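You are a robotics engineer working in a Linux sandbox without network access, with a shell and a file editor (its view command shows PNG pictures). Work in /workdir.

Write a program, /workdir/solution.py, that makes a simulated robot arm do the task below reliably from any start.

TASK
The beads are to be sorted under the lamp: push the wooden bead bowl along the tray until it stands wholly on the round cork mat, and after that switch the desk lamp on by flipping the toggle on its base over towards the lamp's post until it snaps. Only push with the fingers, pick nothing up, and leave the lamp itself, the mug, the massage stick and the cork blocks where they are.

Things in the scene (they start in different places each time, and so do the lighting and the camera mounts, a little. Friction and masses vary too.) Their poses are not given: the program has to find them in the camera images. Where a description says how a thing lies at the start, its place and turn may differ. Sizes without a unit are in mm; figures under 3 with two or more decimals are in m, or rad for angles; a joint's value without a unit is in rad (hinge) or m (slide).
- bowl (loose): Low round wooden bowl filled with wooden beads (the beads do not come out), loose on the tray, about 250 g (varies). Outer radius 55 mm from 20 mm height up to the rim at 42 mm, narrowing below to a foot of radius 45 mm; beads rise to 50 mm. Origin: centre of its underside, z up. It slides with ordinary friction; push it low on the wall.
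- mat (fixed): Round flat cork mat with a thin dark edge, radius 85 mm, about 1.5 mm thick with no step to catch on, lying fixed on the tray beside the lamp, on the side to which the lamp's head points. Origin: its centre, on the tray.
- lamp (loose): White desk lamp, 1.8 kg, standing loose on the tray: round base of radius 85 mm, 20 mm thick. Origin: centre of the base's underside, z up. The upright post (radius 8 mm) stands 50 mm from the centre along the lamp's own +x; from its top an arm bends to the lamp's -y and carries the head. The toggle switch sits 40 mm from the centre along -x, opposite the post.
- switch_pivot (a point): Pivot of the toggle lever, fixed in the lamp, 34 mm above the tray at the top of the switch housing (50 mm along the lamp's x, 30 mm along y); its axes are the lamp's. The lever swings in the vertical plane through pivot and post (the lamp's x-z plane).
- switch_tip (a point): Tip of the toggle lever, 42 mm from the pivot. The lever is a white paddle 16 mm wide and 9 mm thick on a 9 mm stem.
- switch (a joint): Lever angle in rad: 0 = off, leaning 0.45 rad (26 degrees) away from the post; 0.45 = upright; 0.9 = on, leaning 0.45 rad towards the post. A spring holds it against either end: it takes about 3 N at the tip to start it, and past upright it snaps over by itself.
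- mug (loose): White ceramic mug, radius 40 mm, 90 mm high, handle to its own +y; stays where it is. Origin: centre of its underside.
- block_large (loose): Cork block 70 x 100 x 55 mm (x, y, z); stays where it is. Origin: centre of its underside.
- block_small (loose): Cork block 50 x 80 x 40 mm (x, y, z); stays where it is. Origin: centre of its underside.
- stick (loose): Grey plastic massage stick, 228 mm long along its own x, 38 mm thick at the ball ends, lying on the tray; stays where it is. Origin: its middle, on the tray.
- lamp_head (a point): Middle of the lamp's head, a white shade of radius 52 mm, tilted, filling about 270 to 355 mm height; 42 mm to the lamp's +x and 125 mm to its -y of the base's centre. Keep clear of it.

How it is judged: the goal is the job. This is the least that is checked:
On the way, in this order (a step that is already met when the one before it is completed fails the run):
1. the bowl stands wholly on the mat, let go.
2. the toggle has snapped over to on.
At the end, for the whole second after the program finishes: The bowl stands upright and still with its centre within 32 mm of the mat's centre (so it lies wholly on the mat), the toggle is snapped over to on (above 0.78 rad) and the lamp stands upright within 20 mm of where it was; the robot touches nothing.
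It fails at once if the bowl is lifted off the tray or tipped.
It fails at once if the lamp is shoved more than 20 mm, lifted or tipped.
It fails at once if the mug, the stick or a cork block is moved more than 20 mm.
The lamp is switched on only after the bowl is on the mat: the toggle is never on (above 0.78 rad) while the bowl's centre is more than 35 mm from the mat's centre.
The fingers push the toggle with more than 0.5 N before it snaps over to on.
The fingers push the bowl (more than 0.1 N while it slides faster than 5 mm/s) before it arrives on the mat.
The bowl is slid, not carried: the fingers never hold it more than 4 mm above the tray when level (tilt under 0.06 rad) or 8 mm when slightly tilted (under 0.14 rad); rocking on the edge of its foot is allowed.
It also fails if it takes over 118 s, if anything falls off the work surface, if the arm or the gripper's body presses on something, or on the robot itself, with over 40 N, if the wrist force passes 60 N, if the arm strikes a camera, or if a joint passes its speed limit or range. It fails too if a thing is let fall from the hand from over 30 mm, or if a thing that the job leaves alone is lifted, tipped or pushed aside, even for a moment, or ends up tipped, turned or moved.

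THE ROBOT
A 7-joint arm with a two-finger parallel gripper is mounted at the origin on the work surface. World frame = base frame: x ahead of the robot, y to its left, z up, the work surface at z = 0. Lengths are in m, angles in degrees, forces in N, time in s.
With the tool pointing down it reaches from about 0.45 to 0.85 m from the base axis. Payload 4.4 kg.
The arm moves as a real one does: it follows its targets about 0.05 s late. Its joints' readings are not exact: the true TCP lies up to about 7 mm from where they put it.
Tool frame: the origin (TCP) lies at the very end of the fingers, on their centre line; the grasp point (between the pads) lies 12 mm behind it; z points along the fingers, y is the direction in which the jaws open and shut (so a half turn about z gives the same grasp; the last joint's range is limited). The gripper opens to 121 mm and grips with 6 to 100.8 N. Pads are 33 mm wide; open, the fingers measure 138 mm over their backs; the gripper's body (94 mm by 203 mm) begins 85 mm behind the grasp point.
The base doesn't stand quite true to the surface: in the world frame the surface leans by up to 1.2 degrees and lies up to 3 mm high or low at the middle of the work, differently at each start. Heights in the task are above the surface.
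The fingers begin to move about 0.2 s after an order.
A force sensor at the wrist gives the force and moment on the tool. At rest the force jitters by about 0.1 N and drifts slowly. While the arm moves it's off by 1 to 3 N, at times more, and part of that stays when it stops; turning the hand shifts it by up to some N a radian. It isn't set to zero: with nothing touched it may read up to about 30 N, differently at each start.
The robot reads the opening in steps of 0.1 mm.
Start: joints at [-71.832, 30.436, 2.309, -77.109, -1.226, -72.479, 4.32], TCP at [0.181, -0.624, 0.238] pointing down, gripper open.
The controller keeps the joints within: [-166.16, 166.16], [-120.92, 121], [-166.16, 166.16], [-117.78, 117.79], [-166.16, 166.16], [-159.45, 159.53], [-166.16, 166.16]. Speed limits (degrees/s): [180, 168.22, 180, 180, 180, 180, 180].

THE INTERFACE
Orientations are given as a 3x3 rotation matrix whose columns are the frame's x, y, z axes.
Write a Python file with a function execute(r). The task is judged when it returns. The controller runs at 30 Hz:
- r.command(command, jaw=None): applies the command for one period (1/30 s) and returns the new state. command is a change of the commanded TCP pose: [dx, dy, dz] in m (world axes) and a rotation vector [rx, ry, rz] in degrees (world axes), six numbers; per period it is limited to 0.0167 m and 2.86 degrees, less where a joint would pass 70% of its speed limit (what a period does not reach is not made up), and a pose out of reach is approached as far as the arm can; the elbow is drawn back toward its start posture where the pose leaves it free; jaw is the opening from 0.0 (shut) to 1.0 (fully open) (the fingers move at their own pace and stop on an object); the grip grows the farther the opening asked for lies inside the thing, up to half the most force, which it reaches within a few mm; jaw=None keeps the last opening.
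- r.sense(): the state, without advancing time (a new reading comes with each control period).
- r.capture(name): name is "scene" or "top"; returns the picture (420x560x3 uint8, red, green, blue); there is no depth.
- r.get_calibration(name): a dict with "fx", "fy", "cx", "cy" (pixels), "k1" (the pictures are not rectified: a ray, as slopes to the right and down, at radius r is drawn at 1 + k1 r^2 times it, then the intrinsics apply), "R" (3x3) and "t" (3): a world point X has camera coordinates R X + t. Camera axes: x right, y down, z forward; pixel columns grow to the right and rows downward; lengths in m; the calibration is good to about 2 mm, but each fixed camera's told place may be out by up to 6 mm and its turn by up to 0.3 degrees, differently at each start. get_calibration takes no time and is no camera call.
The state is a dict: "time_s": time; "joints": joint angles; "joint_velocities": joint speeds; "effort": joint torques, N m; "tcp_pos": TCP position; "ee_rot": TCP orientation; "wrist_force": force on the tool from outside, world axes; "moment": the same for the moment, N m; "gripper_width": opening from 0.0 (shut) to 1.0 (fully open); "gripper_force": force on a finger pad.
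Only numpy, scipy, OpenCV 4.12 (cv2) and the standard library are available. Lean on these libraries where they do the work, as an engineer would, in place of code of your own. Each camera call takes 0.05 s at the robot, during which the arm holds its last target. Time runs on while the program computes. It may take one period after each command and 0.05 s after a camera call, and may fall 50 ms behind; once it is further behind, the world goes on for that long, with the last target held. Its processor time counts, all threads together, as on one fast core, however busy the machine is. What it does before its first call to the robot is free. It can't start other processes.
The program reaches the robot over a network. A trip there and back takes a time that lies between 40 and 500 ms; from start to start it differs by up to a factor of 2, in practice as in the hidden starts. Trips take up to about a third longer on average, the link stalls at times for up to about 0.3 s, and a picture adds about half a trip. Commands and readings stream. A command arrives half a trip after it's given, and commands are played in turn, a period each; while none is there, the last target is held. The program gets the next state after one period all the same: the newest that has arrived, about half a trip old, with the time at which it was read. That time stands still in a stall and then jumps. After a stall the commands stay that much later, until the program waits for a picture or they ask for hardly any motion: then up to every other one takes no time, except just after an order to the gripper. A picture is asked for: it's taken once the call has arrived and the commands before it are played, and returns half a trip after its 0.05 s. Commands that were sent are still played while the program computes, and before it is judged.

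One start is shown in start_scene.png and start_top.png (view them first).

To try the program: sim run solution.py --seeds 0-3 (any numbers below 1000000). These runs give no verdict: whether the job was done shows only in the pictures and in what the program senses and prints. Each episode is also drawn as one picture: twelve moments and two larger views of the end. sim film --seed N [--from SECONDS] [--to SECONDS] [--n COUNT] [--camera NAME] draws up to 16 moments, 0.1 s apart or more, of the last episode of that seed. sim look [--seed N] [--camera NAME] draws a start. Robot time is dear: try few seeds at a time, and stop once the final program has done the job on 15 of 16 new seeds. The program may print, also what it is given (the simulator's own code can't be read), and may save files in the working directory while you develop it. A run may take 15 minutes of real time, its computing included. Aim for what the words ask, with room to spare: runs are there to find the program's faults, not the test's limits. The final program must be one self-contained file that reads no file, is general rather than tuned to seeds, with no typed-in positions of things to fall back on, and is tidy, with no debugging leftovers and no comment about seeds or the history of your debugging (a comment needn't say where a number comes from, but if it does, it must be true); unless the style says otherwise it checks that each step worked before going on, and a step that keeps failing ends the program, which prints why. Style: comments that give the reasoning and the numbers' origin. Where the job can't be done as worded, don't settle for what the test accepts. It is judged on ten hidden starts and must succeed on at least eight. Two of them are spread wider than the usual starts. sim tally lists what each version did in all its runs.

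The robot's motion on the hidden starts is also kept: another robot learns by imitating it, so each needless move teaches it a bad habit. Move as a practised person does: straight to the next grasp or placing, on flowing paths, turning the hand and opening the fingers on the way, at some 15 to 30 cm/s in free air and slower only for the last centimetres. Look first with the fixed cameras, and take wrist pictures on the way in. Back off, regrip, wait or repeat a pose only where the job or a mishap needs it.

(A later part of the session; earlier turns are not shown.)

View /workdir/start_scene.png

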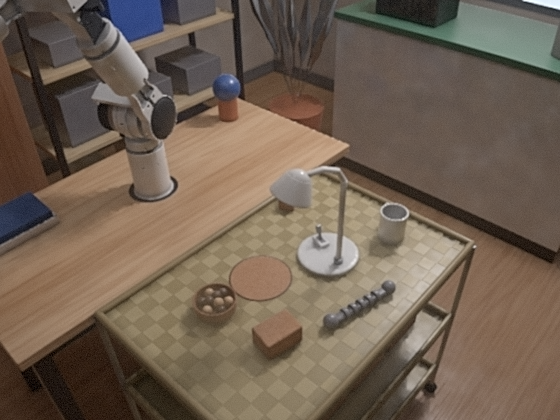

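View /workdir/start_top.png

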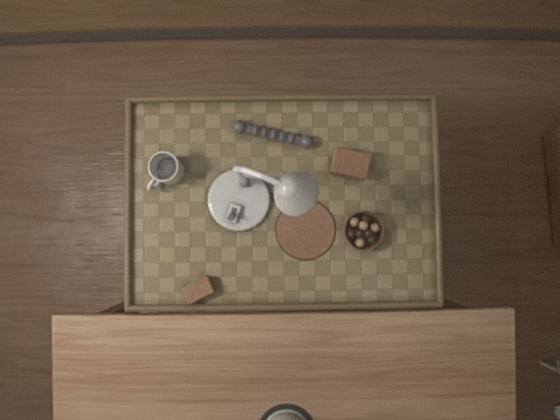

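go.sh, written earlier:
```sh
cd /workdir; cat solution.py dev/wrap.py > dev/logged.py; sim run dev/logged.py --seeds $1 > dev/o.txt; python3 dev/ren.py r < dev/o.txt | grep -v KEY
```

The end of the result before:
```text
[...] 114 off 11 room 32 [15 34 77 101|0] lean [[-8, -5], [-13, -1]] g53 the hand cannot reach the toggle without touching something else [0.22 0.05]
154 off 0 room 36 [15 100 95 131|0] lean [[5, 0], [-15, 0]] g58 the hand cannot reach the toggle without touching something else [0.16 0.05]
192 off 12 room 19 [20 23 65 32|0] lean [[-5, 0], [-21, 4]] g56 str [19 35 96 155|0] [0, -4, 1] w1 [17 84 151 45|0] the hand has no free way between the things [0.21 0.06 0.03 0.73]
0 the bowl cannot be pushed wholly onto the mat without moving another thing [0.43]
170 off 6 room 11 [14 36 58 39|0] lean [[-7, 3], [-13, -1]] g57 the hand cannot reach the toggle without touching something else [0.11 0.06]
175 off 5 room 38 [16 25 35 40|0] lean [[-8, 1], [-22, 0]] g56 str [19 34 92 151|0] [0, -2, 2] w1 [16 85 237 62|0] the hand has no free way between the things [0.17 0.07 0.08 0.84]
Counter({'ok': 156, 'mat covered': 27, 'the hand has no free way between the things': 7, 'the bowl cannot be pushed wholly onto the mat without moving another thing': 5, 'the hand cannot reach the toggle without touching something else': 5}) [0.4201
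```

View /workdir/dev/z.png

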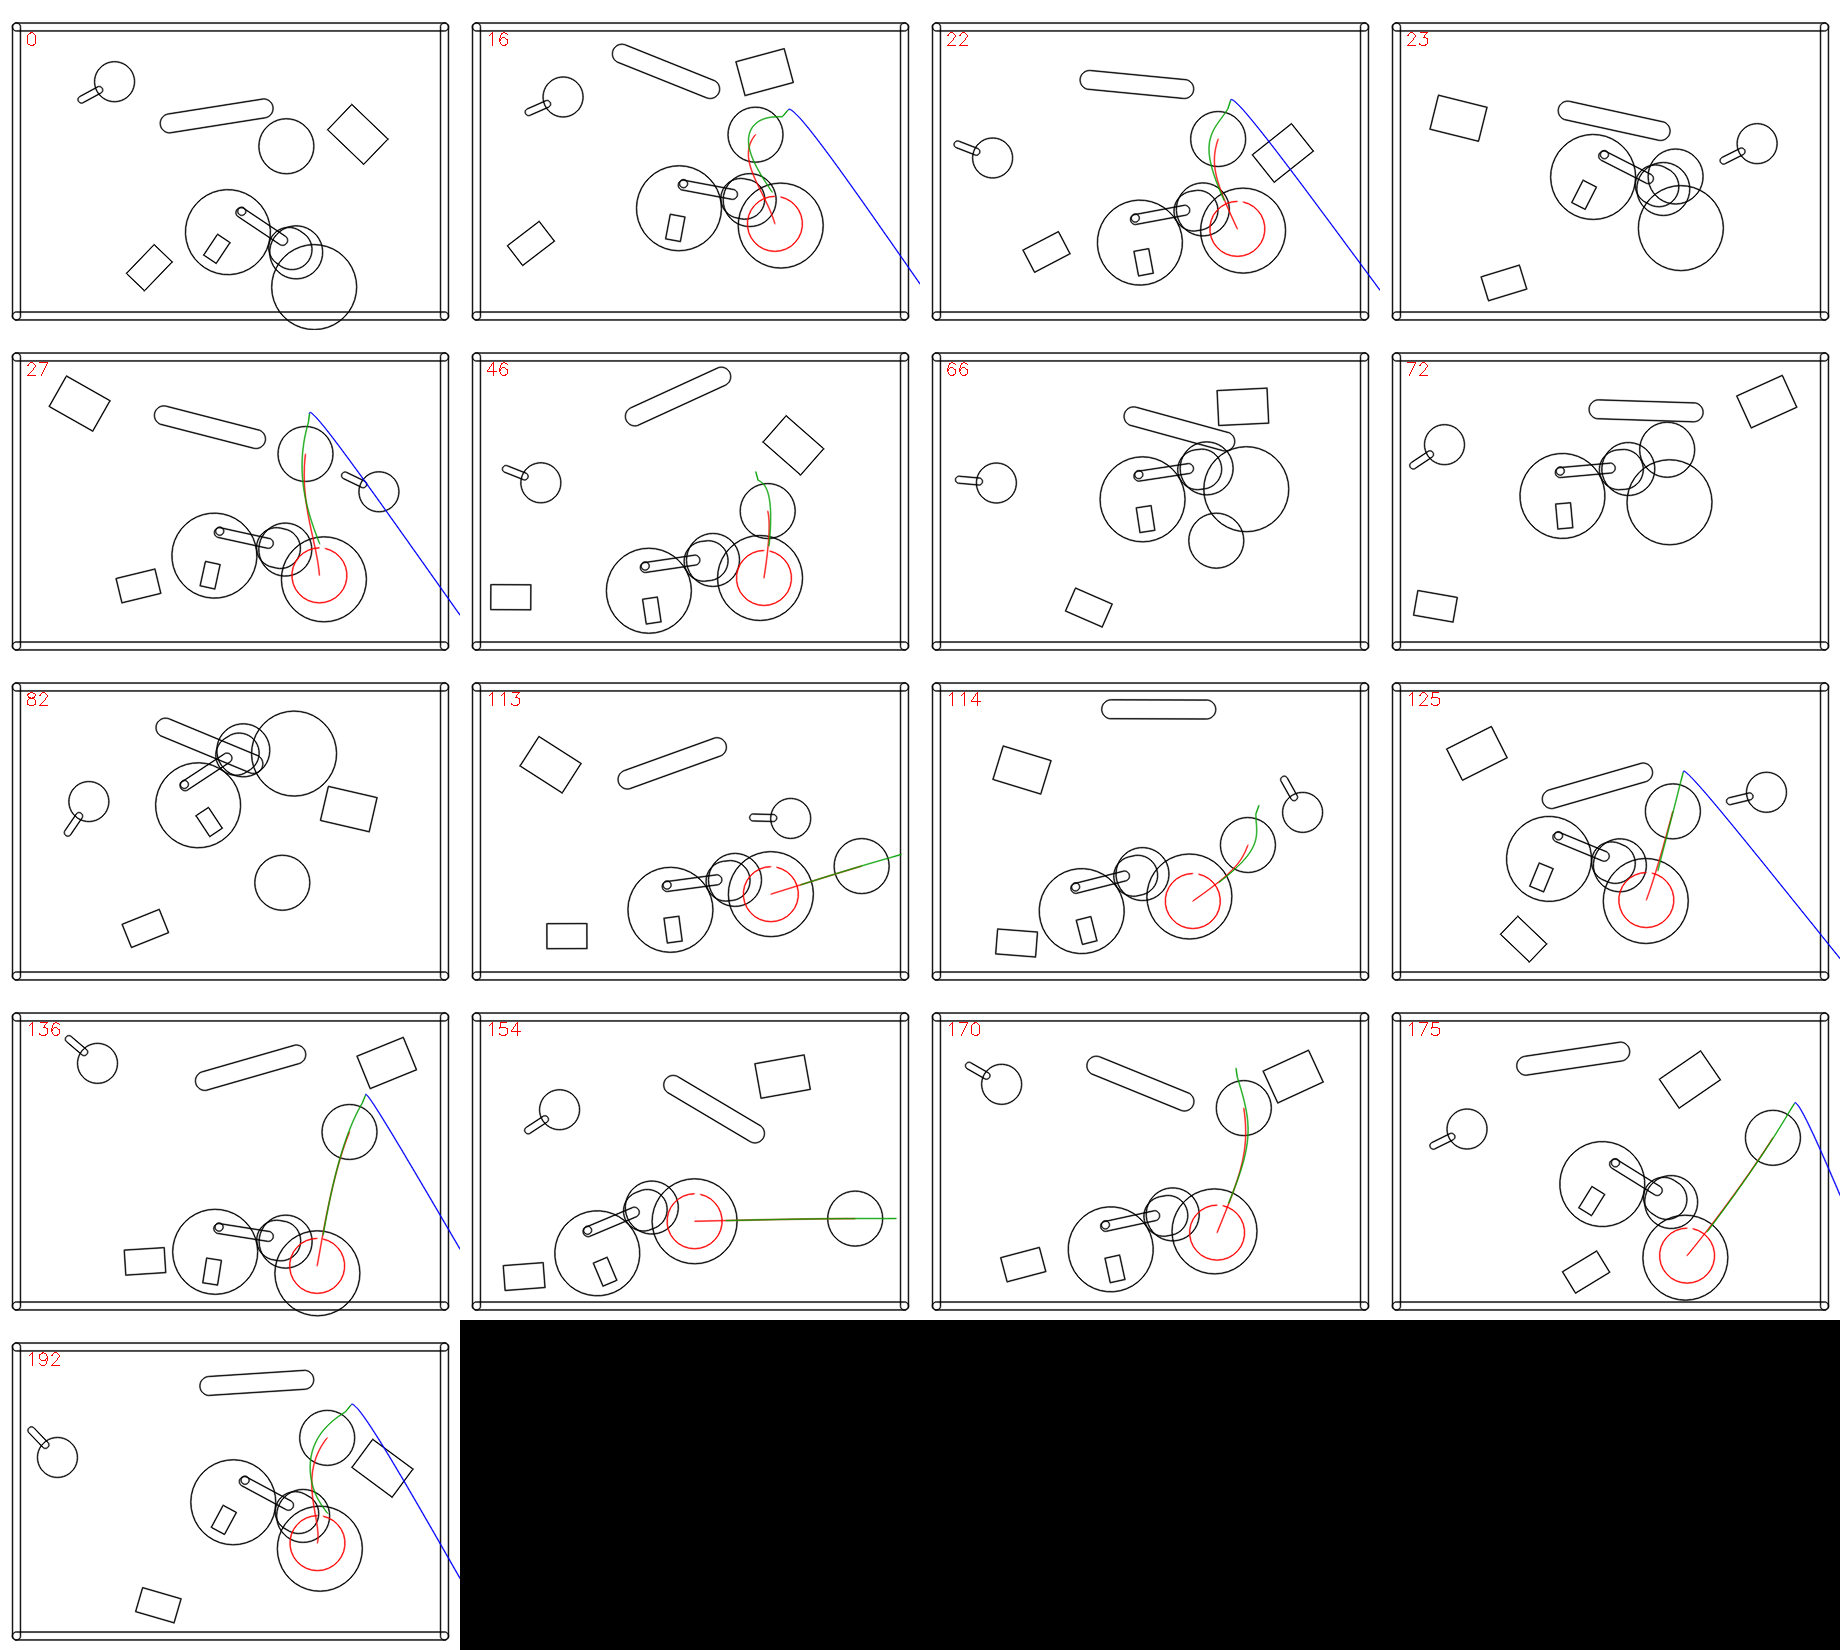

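```bash
cd /workdir; PYTHONPATH=dev python3 - <<'E'
from ed import Ed
e=Ed('solution.py')
e.rep('''    # Start from the direct way. If that has to bend much, one that starts higher may do better.
''','''    # Start from the direct way. If that has to bend much, a higher one may do better. The rest
    # are for a hand that is caught behind the shade: they first draw it back to the start's side.
    back = 0.2 * unit((a - b)[:3] * (0, 1, 0))
    none, high, near = np.array([(0, 0, 0), (-0.04, 0, 0.12), (-0.15, 0, 0.10)])
''')
e.span("    for bow in ((0, 0, 0), (-0.04","        states = path(x[None]",'''    for k, bow in enumerate([(none, none, none), (none, high, high), (back / 2, back + near, near),
                             (back, back + 2 * near, 2 * near), (back, back + 4 * high, 4 * high)]):
        x, cost = optimise(residuals, plain + np.r_[np.ravel(bow), np.zeros(9)],
                           np.r_[[0.05] * 12, [0.3] * 6])
''')
e.rep("ways.append((cost, bow, states))","ways.append((cost, k, states))");e.rep("(any(bow) or","(k > 0 or")
e.span("    x, _ = optimise(lambda x: np.hstack([crowding(stroke","def with_lever",'''    # Leaning far to one side also takes the wrist outwards, past the post.
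    for start in (plain, (0, 0.1, 0.4, -0.05), (0, 0.1, -0.4, -0.05)):
        x, _ = optimise(lambda x: np.hstack([crowding(stroke(x, probes), prisms),
                                             weights * (x - plain)]),
                        np.array(start), 0.2, (-0.2, -0.12, -0.55, -0.1), (0.2, 0.3, 0.55, 0.01))
        if passable(stroke(x[None], probes)[0], prisms):
            return stroke(x[None], np.arange(STROKE_START, STROKE_LIMIT, 0.001))[0]
    raise Stop("the hand cannot reach the toggle without touching something else")


''')
E
export OPENBLAS_NUM_THREADS=1; python3 dev/syn.py 1 200 | cut -c1-350;python3 dev/syn.py 1.35 200 | cut -c1-350
```

```text
198 the bowl cannot be pushed wholly onto the mat without moving another thing [0.31]
Counter({'ok': 188, 'mat covered': 11, 'the bowl cannot be pushed wholly onto the mat without moving another thing': 1}) [0.3934 0.8114 1.2712]
23 the bowl cannot be pushed wholly onto the mat without moving another thing [0.47]
82 the bowl cannot be pushed wholly onto the mat without moving another thing [0.56]
0 the bowl cannot be pushed wholly onto the mat without moving another thing [0.48]
170 off 6 room 11 [14 36 58 39|0] lean [[-7, 3], [-13, -1]] g57 the hand cannot reach the toggle without touching something else [0.12 0.12]
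66 the bowl cannot be pushed wholly onto the mat without moving another thing [0.55]
72 the bowl cannot be pushed wholly onto the mat without moving another thing [0.44]
Counter({'ok': 167, 'mat covered': 27, 'the bowl cannot be pushed wholly onto the mat without moving another thing': 5, 'the hand cannot reach the toggle without touching something else': 1}) [0.4579 0.9888 1.4343]
```

```bash
cd /workdir; bash dev/go.sh 7,14,36,100,101,102 | grep -v drawn; python3 dev/an.py 7 14 36 100 101 102; python3 dev/fin.py 7 14 36 100 101 102
```

View /workdir/dev/z.png

```text
seed 7: ran (18.22 s, 0.97 s of it while the program computed)
  peaks (forces smoothed over 0.04 s; joint_speed as a share of its limit): {'wrist_N': 9.42, 'joint_speed': 0.44}
  printed:
    the bowl stands 17 mm from the mat's centre
    the toggle is on
seed 14: ran (24.34 s, 0.95 s of it while the program computed)
  peaks (forces smoothed over 0.04 s; joint_speed as a share of its limit): {'wrist_N': 3.22, 'joint_speed': 0.23}
  printed:
    the bowl stands 28 mm from the mat's centre
    the toggle is on
seed 36: ran (19.67 s, 1.33 s of it while the program computed)
  peaks (forces smoothed over 0.04 s; joint_speed as a share of its limit): {'wrist_N': 4.14, 'joint_speed': 0.48}
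  printed:
    the bowl stands 10 mm from the mat's centre
    the toggle is on
seed 100: ran (17.72 s, 1.07 s of it while the program computed)
  peaks (forces smoothed over 0.04 s; joint_speed as a share of its limit): {'wrist_N': 3.67, 'joint_speed': 0.39}
  printed:
    the bowl stands 23 mm from the mat's centre
    the toggle is on
seed 101: ran (15.05 s, 0.7 s of it while the program computed)
  peaks (forces smoothed over 0.04 s; joint_speed as a share of its limit): {'wrist_N': 7.19, 'joint_speed': 0.3}
  printed:
    the bowl stands 3 mm from the mat's centre
    the toggle is on
seed 102: ran (17.07 s, 0.92 s of it while the program computed)
  peaks (forces smoothed over 0.04 s; joint_speed as a share of its limit): {'wrist_N': 5.71, 'joint_speed': 0.48}
  printed:
    the bowl stands 7 mm from the mat's centre
    the toggle is on
6 run
7 t0 2.1 T 15.4 room [ 14.  24.  64. 116.] q3 0.0 23.0 q4 -114.5 q7 -7.0 64.0 recal [ 2.6 -2.3 -0. ] pics [('t', 208), ('s', 377), ('t', 377)]
14 t0 2.3 T 21.0 room [ 16.  22.  61. 119.] q3 -13.0 19.0 q4 -113.4 q7 1.0 91.0 recal [-0.7  4.4 -0. ] pics [('t', 218), ('t', 271), ('s', 296), ('t', 296), ('s', 460), ('t', 460)]
36 t0 2.5 T 16.8 room [ 9. 24. 37. 45.] q3 -4.0 20.0 q4 -112.7 q7 -34.0 46.0 recal [ 4.5  1.3 -0.1] pics [('t', 216), ('s', 216), ('s', 381), ('t', 381)]
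100 t0 2.0 T 15.0 room [ 20.  23.  75. 128.] q3 0.0 22.0 q4 -112.9 q7 4.0 73.0 recal [ 1.7 -3.2  0. ] pics [('t', 161), ('t', 183), ('s', 357), ('t', 357)]
101 t0 1.9 T 11.9 room [ 20.  24.  79. 132.] q3 -1.0 19.0 q4 -115.7 q7 4.0 78.0 recal [ 0.7  2.7 -0. ] pics [('s', 120), ('s', 278), ('t', 278)]
102 t0 1.9 T 14.3 room [20. 24. 44. 95.] q3 -1.0 23.0 q4 -114.3 q7 -11.0 56.0 recal [4.4 4.4 0. ] pics [('t', 182), ('s', 348), ('t', 348)]
7 bowl off 15.9 (moved 2.0 since check) lamp 0.3 mug 0.1 block_large 0.3 block_small 1.0 | off: k 0.04 a 0.55 diff 0.53 on: k -1.89 a 0.13 diff 0.40
14 bowl off 29.2 (moved 0.9 since check) lamp 0.3 mug 0.0 block_large 1.4 block_small 0.0 | off: k -0.16 a 0.32 diff 0.37 on: k -0.57 a 0.12 diff 0.33
36 bowl off 8.2 (moved 1.4 since check) lamp 0.1 mug 0.1 block_large 0.5 block_small 0.4 | off: k 0.13 a 0.65 diff 0.57 on: k -0.52 a 0.34 diff 0.58
100 bowl off 22.5 (moved 1.5 since check) lamp 0.3 mug 0.0 block_large 0.3 block_small 0.9 | off: k -0.02 a 0.92 diff 0.95 on: k -1.78 a 0.26 diff 0.83
101 bowl off 2.7 (moved 0.3 since check) lamp 0.3 mug 0.1 block_large 0.2 block_small 0.6 | off: k 0.03 a 0.42 diff 0.42 on: k -1.93 a 0.16 diff 0.52
102 bowl off 5.9 (moved 1.7 since check) lamp 0.1 mug 0.1 block_large 0.5 block_small 0.2 | off: k -0.00 a 0.57 diff 0.57 on: k -1.14 a 0.29 diff 0.64
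```

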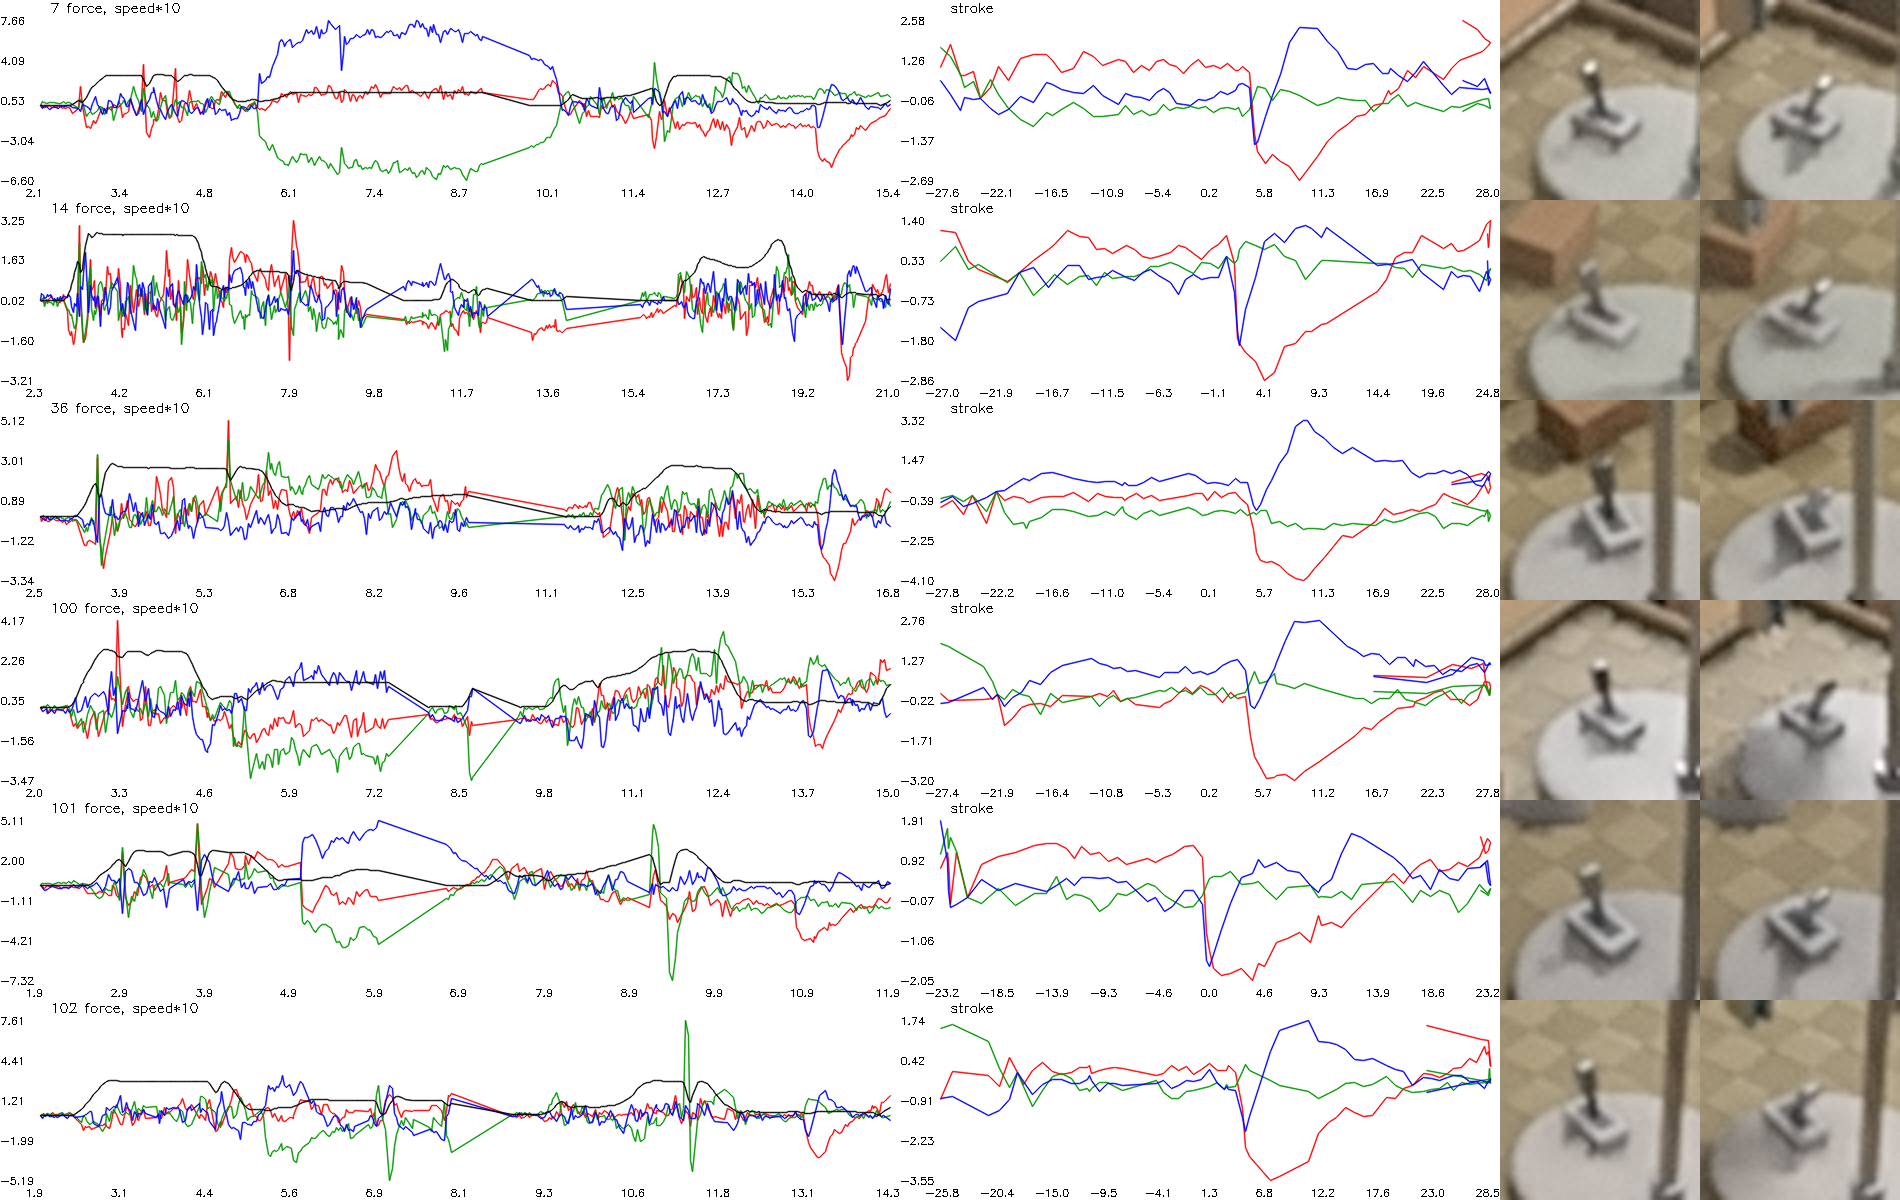

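```bash
cd /workdir; cat > dev/fault.py <<'E'

_pp,_ps,_n=plan_push,plan_stroke,[0,0]
def plan_push(scene):
    _n[0]+=1
    if _n[0]==1: scene.poses['bowl']=scene.poses['bowl']+(-0.065,0,0)
    return _pp(scene)
def plan_stroke(scene,gap,depth):
    _n[1]+=1
    return _ps(scene,gap,-0.012 if _n[1]==1 else depth)
E
cat solution.py dev/fault.py dev/wrap.py > dev/faulty.py; sim run dev/faulty.py --seeds 59 > dev/o.txt; python3 dev/ren.py r < dev/o.txt;  python3 dev/fin.py 59; cat solution.py
```

```text
seed 59: ran (26.05 s, 0.92 s of it while the program computed)
  peaks (forces smoothed over 0.04 s; joint_speed as a share of its limit): {'wrist_N': 9.24, 'joint_speed': 0.31}
  printed:
    the bowl stands 232 mm from the mat's centre
    the bowl stands 1 mm from the mat's centre
    the toggle is on
    KEY 1282458182
seed 59 drawn, picture: /workdir/pics/film_49_59.png
1 run
59 bowl off 1.5 (moved 1.0 since check) lamp 0.1 mug 0.1 block_large 0.3 block_small 1.6 | off: k -0.04 a 0.57 diff 0.59 on: k 0.80 a 0.11 diff 0.28
"""Push the bead bowl onto the cork mat, then flip the desk lamp's toggle on.

1. Both fixed cameras locate the tray and everything on it.
2. The whole motion is planned against a model of the hand, the wrist and the forearm.
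3. The half-open fingers push the bowl: two contacts on its round wall keep it centred.
4. A picture checks the bowl. As the bowl then sits at a known place in front of the
   fingers, the picture also shows how far the cameras and the arm disagree.
5. The nearly shut fingers push the toggle over, with the stroke counted from the touch.

Lengths are in m and angles in rad. Except where commands and readings are converted,
all is in the tray's frame: the world frame, leaned and raised so that the tray is z = 0.
"""
import cv2
import numpy as np
from scipy.ndimage import gaussian_filter1d
from scipy.optimize import least_squares
from scipy.spatial.transform import Rotation
from scipy.special import comb

cv2.setNumThreads(1)    # all threads count against the robot's clock


class Stop(Exception):
    """The job cannot go on; the message says why."""


# ---------------------------------------------------------------- the things

BOWL_RADIUS, MAT_RADIUS = 0.055, 0.085
PIVOT_X = -0.040        # of the toggle, in the lamp's frame
RIM_WIDTH, RIM_HEIGHT = 0.016, 0.024    # of the tray, measured in the pictures

# Each solid is an upright prism over a rounded rectangle, in its thing's frame:
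# (x, y, half length x, half length y, rounding radius, bottom, top).
# Sizes are the task's; the lamp's arm, the shade's reach and the mug's handle
# were measured in the pictures.
SOLIDS = {
    "lamp": [(0, 0, 0, 0, 0.085, 0, 0.020),                 # base
             (PIVOT_X, 0, 0.025, 0.015, 0, 0, 0.034),       # switch housing
             (0.050, 0, 0, 0, 0.008, 0, 0.315),             # post
             (0.047, -0.050, 0, 0.050, 0.010, 0.300, 0.353),    # arm
             (0.042, -0.122, 0, 0.004, 0.040, 0.310, 0.355),    # top of the shade
             (0.042, -0.136, 0, 0, 0.053, 0.268, 0.315)],       # mouth of the shade
    "bowl": [(0, 0, 0, 0, BOWL_RADIUS, 0, 0.045)],
    "mug": [(0, 0, 0, 0, 0.040, 0, 0.090), (0, 0.055, 0, 0.020, 0.007, 0.010, 0.082)],
    "block_large": [(0, 0, 0.035, 0.050, 0, 0, 0.055)],
    "block_small": [(0, 0, 0.025, 0.040, 0, 0, 0.040)],
    "stick": [(0, 0, 0.095, 0, 0.019, 0, 0.038)],
}
LEVER_OFF = (PIVOT_X - 0.009, 0, 0.014, 0.008, 0, 0.034, 0.077)
LAMP_TUBES = np.array([[(0.050, 0, 0.050), (0.050, 0, 0.270)],     # post, arm, arm
                       [(0.049, -0.022, 0.326), (0.047, -0.052, 0.339)],
                       [(0.046, -0.062, 0.342), (0.044, -0.085, 0.341)]])


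def unit(v):
    return v / (np.linalg.norm(v, axis=-1, keepdims=True) + 1e-12)


def stack(*columns):
    return np.stack(np.broadcast_arrays(*columns), axis=-1)


def place(pose, points):
    """Points (..., 3) of a thing that stands at pose (x, y, yaw), in the tray's frame."""
    pose, p = np.asarray(pose, float), np.asarray(points, float)
    c, s = np.cos(pose[..., 2]), np.sin(pose[..., 2])
    return stack(pose[..., 0] + c * p[..., 0] - s * p[..., 1],
                 pose[..., 1] + s * p[..., 0] + c * p[..., 1], p[..., 2])


def prisms_at(pose, solids):
    """Rows (x, y, yaw, half x, half y, radius, bottom, top) of placed solids."""
    return np.array([[*place(pose, (s[0], s[1], 0))[:2], pose[2], *s[2:]] for s in solids])


def plan_distance(prism, x, y):
    """Signed distance from a prism's ground plan."""
    px, py, yaw, hx, hy, radius = map(float, prism[:6])
    c, s = float(np.cos(yaw)), float(np.sin(yaw))
    u = np.abs(c * (x - px) + s * (y - py)) - hx
    v = np.abs(c * (y - py) - s * (x - px)) - hy
    return corner_distance(u, v) - radius


def corner_distance(u, v):
    return (np.sqrt(np.maximum(u, 0) ** 2 + np.maximum(v, 0) ** 2)
            + np.minimum(np.maximum(u, v), 0))


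def solid_distance(prisms, points):
    """Signed distance of points (..., 3) from the nearest of the prisms."""
    x, y, z = (np.ascontiguousarray(points[..., i]) for i in range(3))
    return np.min([corner_distance(plan_distance(p, x, y), np.maximum(p[6] - z, z - p[7]))
                   for p in prisms], axis=0)


class Scene:
    """Where the things stand, and how the tray's frame lies in the world."""

    def __init__(self):
        self.poses = {}
        self.tray_half = None
        self.lean = np.eye(3)       # world = lean @ tray + shift
        self.shift = np.zeros(3)

    def prisms(self, without=()):
        """All solids found so far, the tray's rim included."""
        hx, hy = self.tray_half - RIM_WIDTH / 2
        rim = [(x, y, lx, ly, RIM_WIDTH / 2, 0, RIM_HEIGHT) for x, y, lx, ly in
               ((hx, 0, 0, hy), (-hx, 0, 0, hy), (0, hy, hx, 0), (0, -hy, hx, 0))]
        solids = dict(SOLIDS, tray=rim)
        return np.vstack([prisms_at(pose, solids[name]) for name, pose in self.poses.items()
                          if name in solids and name not in without])


# ---------------------------------------------------------------- perception

CELL = 0.004            # of the search grid: about 1.5 pixels
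GRID_X, GRID_Y = np.arange(0.20, 1.10, CELL), np.arange(-0.60, 0.60, CELL)  # ahead of the arm
MIDDLE = slice(50, -50), slice(60, -60)     # the part of the grid within the arm's reach
RED, BLUE, LIGHT = np.eye(3)


def grid(height):
    return stack(GRID_X[:, None], GRID_Y[None, :], height)


def lookup(image, pixels):
    """Bilinear samples of an image; zero outside it."""
    flat = pixels.reshape(-1, pixels.shape[-2], 2).astype(np.float32)
    values = cv2.remap(image, flat, None, cv2.INTER_LINEAR)
    return values.reshape(pixels.shape[:-1] + image.shape[2:])


class View:
    """One fixed camera, its pose in the tray's frame and its latest picture."""

    def __init__(self, robot, name):
        self.robot, self.name = robot, name
        self.cal = robot.get_calibration(name)
        self.pose = np.array(self.cal["R"]), np.array(self.cal["t"])
        self.capture()

    def capture(self):
        """Colours are log ratios to the tray's own, so shadows and tint drop out."""
        picture = self.robot.capture(self.name).astype(np.float32)
        red, green, blue = cv2.split(np.log(cv2.GaussianBlur(picture, (0, 0), 0.6) + 4))
        colour = cv2.merge([red - green, blue - green, green])
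        middle = lookup(colour, self.project(grid(0.0)[MIDDLE][::4, ::4]))
        self.colour = colour - np.median(middle, axis=(0, 1))
        red, blue, light = cv2.split(self.colour)
        # Measured against the tray: cork is 0.09 to 0.14 redder; white and grey are 0.2
        # bluer and 0.1 less red, and glare lies that way too, so red + blue / 2 ignores it.
        self.cork = np.clip((red + blue / 2 - 0.025) / 0.04, 0, 1)
        self.white = np.clip((blue - red - 0.11) / 0.10, 0, 1)
        self.dark = np.clip(-light / 0.7, 0, 1)

    @property
    def eye(self):
        return -self.pose[0].T @ self.pose[1]

    def project(self, points, pose=None):
        rotation, translation = pose or self.pose
        p, cal = points @ rotation.T + translation, self.cal
        u, v = p[..., 0] / p[..., 2], p[..., 1] / p[..., 2]
        bend = 1 + cal["k1"] * (u * u + v * v)
        return stack(cal["fx"] * u * bend + cal["cx"], cal["fy"] * v * bend + cal["cy"])

    def mask(self, bodies, grow=1):
        """Picture that is 0 where the convex bodies (sets of points) show, else 1."""
        clear = np.ones(self.colour.shape[:2], np.float32)
        for body in bodies:
            hull = cv2.convexHull(np.rint(self.project(body.reshape(-1, 3))).astype(np.int32))
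            cv2.fillConvexPoly(clear, hull, 0)
        return cv2.erode(clear, np.ones((2 * grow + 1, 2 * grow + 1)))

    def clear_of(self, prisms, height):
        """Picture that is 0 where the prisms hide what lies at a height, else 1."""
        circle = ring(1, 0, 16)[1]
        return self.mask([place(p[:3], np.sign(circle + 1e-6) * (p[3], p[4], 0) + p[5] * circle)
                          + stack(0, 0, [[max(p[6], height)], [p[7]]])
                          for p in prisms if p[7] > height])

    def evidence(self, channel, height, hidden_by=(), hidden=0.0):
        """Map of the plane at a height: +1 where the colour shows, -1 where it does not."""
        shown = np.where(self.clear_of(hidden_by, height) > 0, 2 * channel - 1, hidden)
        return lookup(shown.astype(np.float32), self.project(grid(height)))


def stencil(solid, yaw=0.0, grow=0.0):
    """A solid's ground plan on the search grid."""
    reach = int((np.hypot(solid[2], solid[3]) + solid[4] + 0.016) / CELL)
    steps = np.arange(-reach, reach + 1) * CELL
    gap = plan_distance((0, 0, yaw, *solid[2:5]), steps[:, None], steps[None, :])
    return np.clip(0.5 + (grow - gap) / CELL, 0, 1).astype(np.float32)


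def match(evidence, solid, yaw=0.0, surround=0.5):
    """Mean evidence inside a ground plan, less a share of that in a band around it."""
    inside = stencil(solid, yaw)
    band = stencil(solid, yaw, 0.012) - inside
    kernel = inside / inside.sum() - surround * band / band.sum()
    return cv2.filter2D(evidence.astype(np.float32), -1, kernel, borderType=cv2.BORDER_CONSTANT)


def best_match(name, evidence, on_tray, solid, yaws=(0.0,)):
    scores = np.array([match(evidence, solid, yaw) for yaw in yaws]) - 9 * ~on_tray
    k, i, j = np.unravel_index(scores.argmax(), scores.shape)
    if scores[k, i, j] < 0.25:      # a thing in full view scores up to 1.5
        raise Stop(f"the {name} is not to be seen on the tray")
    return np.array([GRID_X[i], GRID_Y[j], yaws[k]])


def best_yaw(pose, points, view, hidden_by=()):
    """The turn at which the given points of a white thing fall on white pixels."""
    yaws = np.radians(np.arange(-180, 180, 2.0))
    placed = place(stack(pose[0], pose[1], yaws)[:, None], points)
    white = view.white * view.clear_of(hidden_by, points[:, 2].min())
    score = lookup(white, view.project(placed)).mean(axis=1)
    smooth = sum(np.roll(score, k) for k in range(-2, 3))   # middle of a flat peak
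    return yaws[smooth.argmax()]


def ring(radius, height, count):
    """(points, outward directions, tangents) of a level circle."""
    angle = np.arange(count) * 2 * np.pi / count
    outward = stack(np.cos(angle), np.sin(angle), 0.0)
    return radius * outward + (0, 0, height), outward, np.cross((0, 0, 1), outward)


def top_edges(solid, count):
    """(points, outward directions, tangents) of a block's four upper edges."""
    outward = np.repeat(ring(1, 0, 4)[1], count, axis=0)
    along = np.cross((0, 0, 1), outward)
    spread = np.tile(np.linspace(-0.8, 0.8, count), 4)[:, None]
    return (outward + spread * along) * (solid[2], solid[3], 0) + (0, 0, solid[6]), outward, along


def outlines(name, eye):
    """A thing's edges for an eye in its own frame, each with the colour mix that falls
    from the inside to the outside (None: any change of colour will do)."""
    if name == "mat":
        return [(ring(MAT_RADIUS - 0.0005, 0.001, 60), 4 * RED + 2 * BLUE)]
    if name == "bowl":      # the rim's inner edge, against the dark beads, is the clearest
        return [(ring(0.049, 0.042, 60), -LIGHT)]
    if name == "mug":
        return [(ring(0.041, 0.090, 30), BLUE + LIGHT)]
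    if name == "lamp":
        points, outward, along = top_edges(SOLIDS["lamp"][1], 5)
        edges = [(ring(0.085, 0.020, 60), BLUE + LIGHT),
                 ((points + (PIVOT_X, 0, 0), outward, along), LIGHT)]
        for (a, b), count in zip(LAMP_TUBES, (20, 5, 4)):
            axis, along = np.linspace(a, b, count), np.tile(unit(b - a), (count, 1))
            side = unit(np.cross(along, eye - axis))
            edges += [((axis + 0.008 * s, s, along), 3 * BLUE) for s in (side, -side)]
        return edges
    return [(top_edges(SOLIDS[name][0], 9), None)]


def find_edges(view, scene, name, reach, clear=1):
    """Searches `reach` pixels across each visible edge of a thing. Returns the edge points
    in the thing's frame, their normals and found places in the picture, and weights."""
    pose = scene.poses[name]
    eye = place((0, 0, -pose[2]), view.eye - (pose[0], pose[1], 0))
    edges = outlines(name, eye)
    others = scene.prisms(without=[name])
    if name == "lamp":      # its shade may hide its own base
        others = np.vstack([others, prisms_at(pose, SOLIDS["lamp"][-2:])])
    clear = clear * view.clear_of(others, edges[0][0][0][0, 2])
    offsets = np.arange(-reach - 0.75, reach + 0.8, 0.25)
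    found = []
    for (points, outward, along), mix in edges:
        pixel = view.project(place(pose, points))
        tangent = unit(view.project(place(pose, points + 0.001 * along)) - pixel)
        normal = stack(tangent[:, 1], -tangent[:, 0])
        out = view.project(place(pose, points + 0.001 * outward)) - pixel
        normal *= np.sign((normal * out).sum(axis=1))[:, None]
        profile = lookup(view.colour, pixel[:, None] + offsets[:, None] * normal[:, None])
        fall = profile[:, :-6] - profile[:, 6:]     # over 1.5 pixels
        strength = np.linalg.norm(fall * (2, 2, 1), axis=2) if mix is None else fall @ mix
        at = offsets[3:-3]
        peak = (strength * np.exp(-0.5 * (at / reach) ** 2 * 0.5)).argmax(axis=1)
        weight = np.clip(strength[np.arange(len(peak)), peak] / 0.2, 0, 1)
        weight *= (peak > 0) & (peak < len(at) - 1) & (lookup(clear, pixel) > 0.9)
        found.append((points, normal, pixel + at[peak, None] * normal, weight))
    return [np.concatenate(part) for part in zip(*found)]


def edge_errors(view, pose, edges, camera=None):
    """Pixel errors of the edges, tempered so that a false edge pulls little."""
    points, normal, target, weight = edges
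    error = ((view.project(place(pose, points), camera) - target) * normal).sum(axis=1)
    return weight * error / (1 + (error / 0.7) ** 2) ** 0.25


def adjust(scene, views, names, reaches, errors):
    """Fits the things, the tray's lean and height and both cameras' pose errors to the
    edges in both pictures. `errors` holds the last three, and is returned updated."""
    # Standard deviations: about half of the limits that the task states.
    spread = np.r_[0.010, 0.010, 0.002, np.tile([0.002] * 3 + [0.003] * 3, 2)]
    middle = np.r_[scene.poses["tray"][:2], 0]

    def frames(e):
        turn = Rotation.from_rotvec([(e[0], e[1], 0), e[3:6], e[9:12]]).as_matrix()
        shift = middle - turn[0] @ middle + (0, 0, e[2])
< truncated lines 317-739 >
....4, -0.05)):
        x, _ = optimise(lambda x: np.hstack([crowding(stroke(x, probes), prisms),
                                             weights * (x - plain)]),
                        np.array(start), 0.2, (-0.2, -0.12, -0.55, -0.1), (0.2, 0.3, 0.55, 0.01))
        if passable(stroke(x[None], probes)[0], prisms):
            return stroke(x[None], np.arange(STROKE_START, STROKE_LIMIT, 0.001))[0]
    raise Stop("the hand cannot reach the toggle without touching something else")


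def with_lever(scene, without=()):
    return np.vstack([scene.prisms(without), prisms_at(scene.poses["lamp"], [LEVER_OFF])])


def way_from_bowl(now, goal, arrive, prisms):
    """Straight back at first: fingers that turn or rise beside the bowl would nudge it."""
    back = np.r_[heading_vector(now[YAW]), 0]
    clear = now + np.r_[RUN_UP * back + (0, 0, 0.003), np.zeros(4)]
    return np.vstack([now, plan_transit(clear, goal, 0.015 * back + (0, 0, 0.04), arrive, prisms)])


def way_to_push(scene, now, push):
    """From the start pose high above the things, or from an earlier push, down behind the bowl."""
    arrive = np.r_[0.02 * unit(push[1, :2] - push[0, :2]), -0.045]
    if now[2] < 0.1:
        return way_from_bowl(now, push[0], arrive, with_lever(scene))
    leave = 0.2 * (push[0, :3] - now[:3]) * (1, 1, 0.3)
    return plan_transit(now, push[0], leave, arrive, with_lever(scene))


def way_to_stroke(scene, now, stroke, bowl):
    """Away from the bowl at its goal, round the shade, and level onto the stroke's line."""
    prisms = np.vstack([with_lever(scene, without=["bowl"]), prisms_at((*bowl, 0), SOLIDS["bowl"])])
    arrive = np.r_[0.03 * heading_vector(scene.poses["lamp"][2]), -0.015]
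    return way_from_bowl(now, stroke[0], arrive, prisms)


# ---------------------------------------------------------------- moving

PERIOD = 1 / 30
AIR_SPEED, PUSH_SPEED, TOUCH_SPEED = 0.27, 0.12, 0.05
STROKE_SPEED = 0.025    # the stroke must outlast the readings' delay, up to about 0.7 s
TURN_SPEED = np.radians(65)     # the controller allows 86 degrees a second
ACCELERATION = 0.6
FORCE_LIMIT = 25.0      # N of change; the job needs under 5


def timed(states, speed):
    """A path at one state per period, within speed and acceleration limits, from rest to rest."""
    s = arc_length(np.c_[states[:, :3], states[:, YAW:GAP] * AIR_SPEED / TURN_SPEED / 2])
    even = np.linspace(0, s[-1], int(s[-1] / 0.001) + 3)
    states, step = resample(even, s, states), even[1]
    slope = np.gradient(gaussian_filter1d(states, 4, axis=0, mode="nearest"), step, axis=0)
    curvature = np.linalg.norm(np.gradient(slope[:, :3], step, axis=0), axis=1)
    turning = np.linalg.norm(slope[:, YAW:GAP], axis=1)
    limit = np.min([np.interp(even, s, speed), np.sqrt(ACCELERATION / (curvature + 1e-9)),
                    TURN_SPEED / (turning + 1e-9)], axis=0)
    limit[[0, -1]] = 0
    v = np.sqrt((limit ** 2 + 2 * ACCELERATION * np.abs(even[:, None] - even)).min(axis=1))
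    t = np.r_[0, np.cumsum(2 * step / (v[1:] + v[:-1]))]
    ticks = np.arange(-2 * PERIOD, t[-1] + 3 * PERIOD, PERIOD)
    smooth = gaussian_filter1d(resample(ticks, t, states), 1.2, axis=0, mode="nearest")
    smooth[:, GAP] = np.interp(ticks, t, states[:, GAP])
    return smooth


def resample(at, along, states):
    return stack(*(np.interp(at, along, column) for column in states.T))


def joined(now, states, begin, end):
    """The path, shifted to start where the hand is; the shift fades between two distances."""
    s = arc_length(states[:, :3])
    fade = 1 - ramp(s, begin, min(end, s[-1]))
    return states + np.r_[now[:GAP] - states[0, :GAP], 0] * fade[:, None]


class Arm:
    """Streams hand states, given in the tray's frame, to the robot."""

    def __init__(self, robot, scene):
        self.robot, self.scene = robot, scene
        reading = robot.sense()
        self.target = np.array(reading["tcp_pos"]), np.array(reading["ee_rot"])
        self.rest_force = np.array(reading["wrist_force"])
        tool = scene.lean.T @ self.target[1]
        tip = np.cross((0, 0, 1), -tool[:, 2])
        tip = unit(tip) * np.arcsin(np.linalg.norm(tip))
        level = Rotation.from_rotvec(-tip).apply(tool[:, 0])
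        self.state = np.r_[self.position(reading), np.arctan2(level[1], level[0]),
                           tip[1], -tip[0], reading["gripper_width"] * FULL_GAP]

    def position(self, reading):
        return self.scene.lean.T @ (reading["tcp_pos"] - self.scene.shift)

    def step(self, state, gap=None):
        position = self.scene.lean @ state[:3] + self.scene.shift
        tool = self.scene.lean @ axes(state)
        turn = Rotation.from_matrix(tool @ self.target[1].T).as_rotvec(degrees=True)
        reading = self.robot.command(np.r_[position - self.target[0], turn],
                                     None if gap is None else gap / FULL_GAP)
        self.target, self.state = (position, tool), state.copy()
        if np.linalg.norm(reading["wrist_force"] - self.rest_force) > FORCE_LIMIT:
            raise Stop("the hand ran into something")
        return reading

    def play(self, states):
        """Steps through timed states. The fingers move at their own pace, so they get
        one order, when the planned gap begins to change."""
        change = np.abs(states[:, GAP] - states[0, GAP]) > 0.001
        order = change.argmax() if change.any() else None
        for i, state in enumerate(states):
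            self.step(state, states[-1, GAP] if i == order else None)

    def recalibrate(self, error):
        """The hand is really `error` (x, y) away from where the arm's readings put it."""
        self.state[:2] += error
        self.scene.shift = self.scene.shift - self.scene.lean @ np.r_[error, 0]

    def mask(self, view):
        """Picture that is 0 where the hand, the wrist and the forearm may show."""
        corners = 0.8 * np.array(list(np.ndindex(2, 2, 2))) * 2 - 0.8
        boxes = posture(self.state)[0][:, None] + RADII[:, None, None] * corners
        fingers, body, motor, forearm = np.split(boxes, np.cumsum(COUNTS)[:-1])
        return view.mask([*np.split(fingers, 2), body[:-3], body[-3:], motor, forearm], grow=2)


# ---------------------------------------------------------------- the job

def locate_bowl(arm, scene, views, expected):
    """Finds the bowl near where it should be, with the hand and the shade partly in the way.
    The camera with the better view goes first; the other is asked only if that is not enough."""
    rim, outward, _ = ring(0.049, 0.042, 60)
    others = scene.prisms(without=["bowl"])
    clear = {view: arm.mask(view) * view.clear_of(others, 0.042) for view in views}
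    steps = np.arange(-0.030, 0.031, 0.002)
    places = stack(expected[0] + steps[:, None], expected[1] + steps, 0.0).reshape(-1, 1, 3)
    in_view = {v: lookup(clear[v], v.project(rim + (*expected, 0))).mean() for v in views}
    votes, used = 0, []
    for view in sorted(views, key=in_view.get, reverse=True):
        view.capture()
        used.append(view)
        outer, inner = (view.project(places + rim + s * outward) for s in (0.003, -0.003))
        contrast = lookup(view.colour[..., 2], outer) - lookup(view.colour[..., 2], inner)
        votes += (np.clip(contrast / 0.25, -1, 1) * lookup(clear[view], outer)).mean(axis=1)
        if votes.max() > 0.4:   # a bowl in full view scores about 0.9, other places under 0.25
            break
    pose = places[votes.argmax(), 0]
    if votes.max() < 0.3:       # it has slipped off the fingers on the way
        pose = find_bowl(scene, views, find_tray(scene, views[0]), clear)
    for reach in (2.5, 1.5):
        scene.poses["bowl"] = pose
        edges = [find_edges(view, scene, "bowl", reach, clear[view]) for view in used]
        fit = least_squares(lambda d: np.concatenate(
            [edge_errors(view, pose + (*d, 0), e) for view, e in zip(used, edges)]), (0, 0))
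        pose = pose + (*fit.x, 0)
    scene.poses["bowl"] = pose
    return pose[:2]


def check_bowl(arm, scene, views):
    """Looks at the bowl and tells whether it sits against both fingers. If so, what is left
    between picture and expectation is the disagreement of cameras and arm, and is taken out."""
    expected = arm.state[:2] + seat(arm.state)[0]
    error = locate_bowl(arm, scene, views, expected) - expected
    seated = np.linalg.norm(error) < 0.022      # the stated errors add up to 20 mm at worst
    if seated:
        arm.recalibrate(error)
    return seated


def push_bowl(arm, scene, views, push, centres):
    """Comes down behind the bowl and pushes it along the plan. Tells whether it is on the mat."""
    travel = np.r_[0, arc_length(centres)]      # the first state is the run-up's start
    room = np.r_[1, bowl_room(centres, scene.prisms(without=["bowl"]))]
    narrow = (room < 0.014) & (travel > 0.03)
    speed = TOUCH_SPEED + (PUSH_SPEED - TOUCH_SPEED) * ramp(travel, 0.005, 0.04) * ~narrow
    # Where the bowl must pass a thing more closely than cameras and arm agree, an extra look
    # brings them into line 30 mm before. After a long narrow way, the goal needs another.
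    looks = [max(0.03, travel[narrow][0] - 0.03)] if narrow.any() else []
    if narrow[-1] and travel[-1] - looks[0] > 0.10:
        looks.append(travel[-1] - 0.03)
    ends = [np.searchsorted(travel, at) for at in looks if at < travel[-1] - 0.01]
    ends.append(len(push) - 1)

    way = way_to_push(scene, arm.state, push)[:-1]
    arm.play(timed(np.vstack([way, push[:ends[0] + 1]]),
                   np.r_[np.full(len(way), AIR_SPEED), speed[:ends[0] + 1]]))
    seated = check_bowl(arm, scene, views)
    for begin, end in zip(ends, ends[1:]):
        if seated:
            leg = slice(begin, end + 1)
            arm.play(timed(joined(arm.state, push[leg], 0, 0.03), speed[leg]))
            seated = check_bowl(arm, scene, views)
    off = np.linalg.norm(scene.poses["bowl"][:2] - scene.poses["mat"][:2])
    print(f"the bowl stands {1000 * off:.0f} mm from the mat's centre")
    return off < ON_MAT - 0.001     # the pictures are good to about 1 mm


def first_touch(samples):
    """Where the resistance rose, if the last two (place, force) samples show it. The sensor's
    offset wanders, so they are compared with the 12 mm before. In slow motion the force
    jitters by about 0.3 N; the lever resists with 3 N."""
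    places, forces = np.transpose(samples)
    before = forces[:-2][places[:-2] > places[-1] - 0.012]
    if len(before) >= 3 and forces[-2:].min() - np.median(before) > 1.3:
        return places[-2]
    return None


def flip_toggle(arm, scene, way, stroke):
    """Flows from the way into the stroke, ends that a set length after the first touch, and
    draws back. Tells whether the fingers felt the lever."""
    ahead = heading_vector(scene.poses["lamp"][2])

    def progress(position):
        return STROKE_START + (position[:2] - stroke[0, :2]) @ ahead

    states = timed(np.vstack([way[:-1], stroke]),
                   np.r_[np.full(len(way) - 1, AIR_SPEED), np.full(len(stroke), STROKE_SPEED)])
    i = np.linalg.norm(states[:, :3] - stroke[0, :3], axis=1).argmin()
    arm.play(states[:i])
    samples, touch, end = {}, None, STROKE_UNFELT
    for _ in range(round(6 / PERIOD)):
        there = i == len(states) - 1 or progress(states[i]) >= end
        if there and touch is not None:
            break
        i += not there      # with nothing felt yet, it holds until the late readings are in
        reading = arm.step(states[i])
        position = arm.position(reading)
        if touch is None and np.linalg.norm(position - stroke[3:, :3], axis=1).min() < 0.003:
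            resistance = -(scene.lean.T @ reading["wrist_force"])[:2] @ ahead
            samples[reading["time_s"]] = progress(position), resistance     # stalls repeat a time
            touch = first_touch(list(samples.values()))
            if touch is not None:
                end = touch + STROKE_OVER
            elif there and progress(position) > end - 0.002:
                break
    # Back along the stroke, and far enough for the camera to see the lever.
    u = np.linspace(0, 1, 21)
    back = np.tile(arm.state, (len(u), 1))
    back[:, :3] += bezier(np.array([(0, 0, 0), (*(-0.03 * ahead), 0), (*(-0.05 * ahead), 0.02)]), u)
    back[:, LEAN] += (stroke[0, LEAN] - arm.state[LEAN]) * u[:, None]
    arm.play(timed(back, np.full(len(u), AIR_SPEED)))
    return touch is not None


def lever_has_left(arm, scene, view, first_picture):
    """Whether the lever is gone from where the first picture showed it; None if that place
    is hidden. The lever has only two places of rest, so then it is on."""
    lamp, side = scene.poses["lamp"], np.array([-np.sin(0.45), 0, np.cos(0.45)])
    line = view.project(place(lamp, (PIVOT_X, 0, 0.034) + np.linspace(0.02, 0.042, 10)[:, None] * side))
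    across = 4 * unit(line[-1] - line[0])[::-1] * (1, -1)   # the paddle is 6 pixels wide
    hiding = np.vstack([scene.prisms(without=["lamp"]), prisms_at(lamp, SOLIDS["lamp"][2:])])
    clear = lookup(arm.mask(view) * view.clear_of(hiding, 0.05), line) > 0.9
    if clear.sum() < 4:
        return None
    view.capture()
    # Contrast with both sides, so that the hand's broad shadow does not count.
    before, after = ((2 * lookup(picture, line) - lookup(picture, line + across)
                      - lookup(picture, line - across))[clear] * (2, 2, 1)
                     for picture in (first_picture, view.colour))
    return (before * after).sum() < 0.5 * (before ** 2).sum()


def work(robot):
    views = [View(robot, "top"), View(robot, "scene")]
    first_picture = views[1].colour
    scene = survey(views)
    arm = Arm(robot, scene)
    stroke = plan_stroke(scene, gap=0.006, depth=0.016)
    for _ in range(3):
        push, centres = plan_push(scene)
        way = way_to_stroke(scene, push[-1], stroke, centres[-1])
        if push_bowl(arm, scene, views, push, centres):
            break
    else:
        raise Stop("the bowl would not go wholly onto the mat in three pushes")

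    if np.linalg.norm(arm.state[:3] - way[0, :3]) < 0.02:
        way = joined(arm.state, way, 0.03, 0.10)
    else:
        way = way_to_stroke(scene, arm.state, stroke, scene.poses["bowl"][:2])
    for retry in (1, 2, 3):
        felt = flip_toggle(arm, scene, way, stroke)
        seen = lever_has_left(arm, scene, views[1], first_picture)
        if seen or seen is None and felt:
            print("the toggle is on" + ("" if seen else " (felt; the camera cannot see it)"))
            return
        # The fingers passed over or beside the paddle: lower and wider next time.
        if retry < 3:
            stroke = plan_stroke(scene, gap=0.006 + 0.003 * retry, depth=0.016 + 0.004 * retry)
            way = np.linspace(arm.state, stroke[0], 20)
    raise Stop("the toggle would not snap over in three pushes")


def execute(r):
    try:
        work(r)
    except Stop as reason:
        print(f"stopped: {reason}")
```

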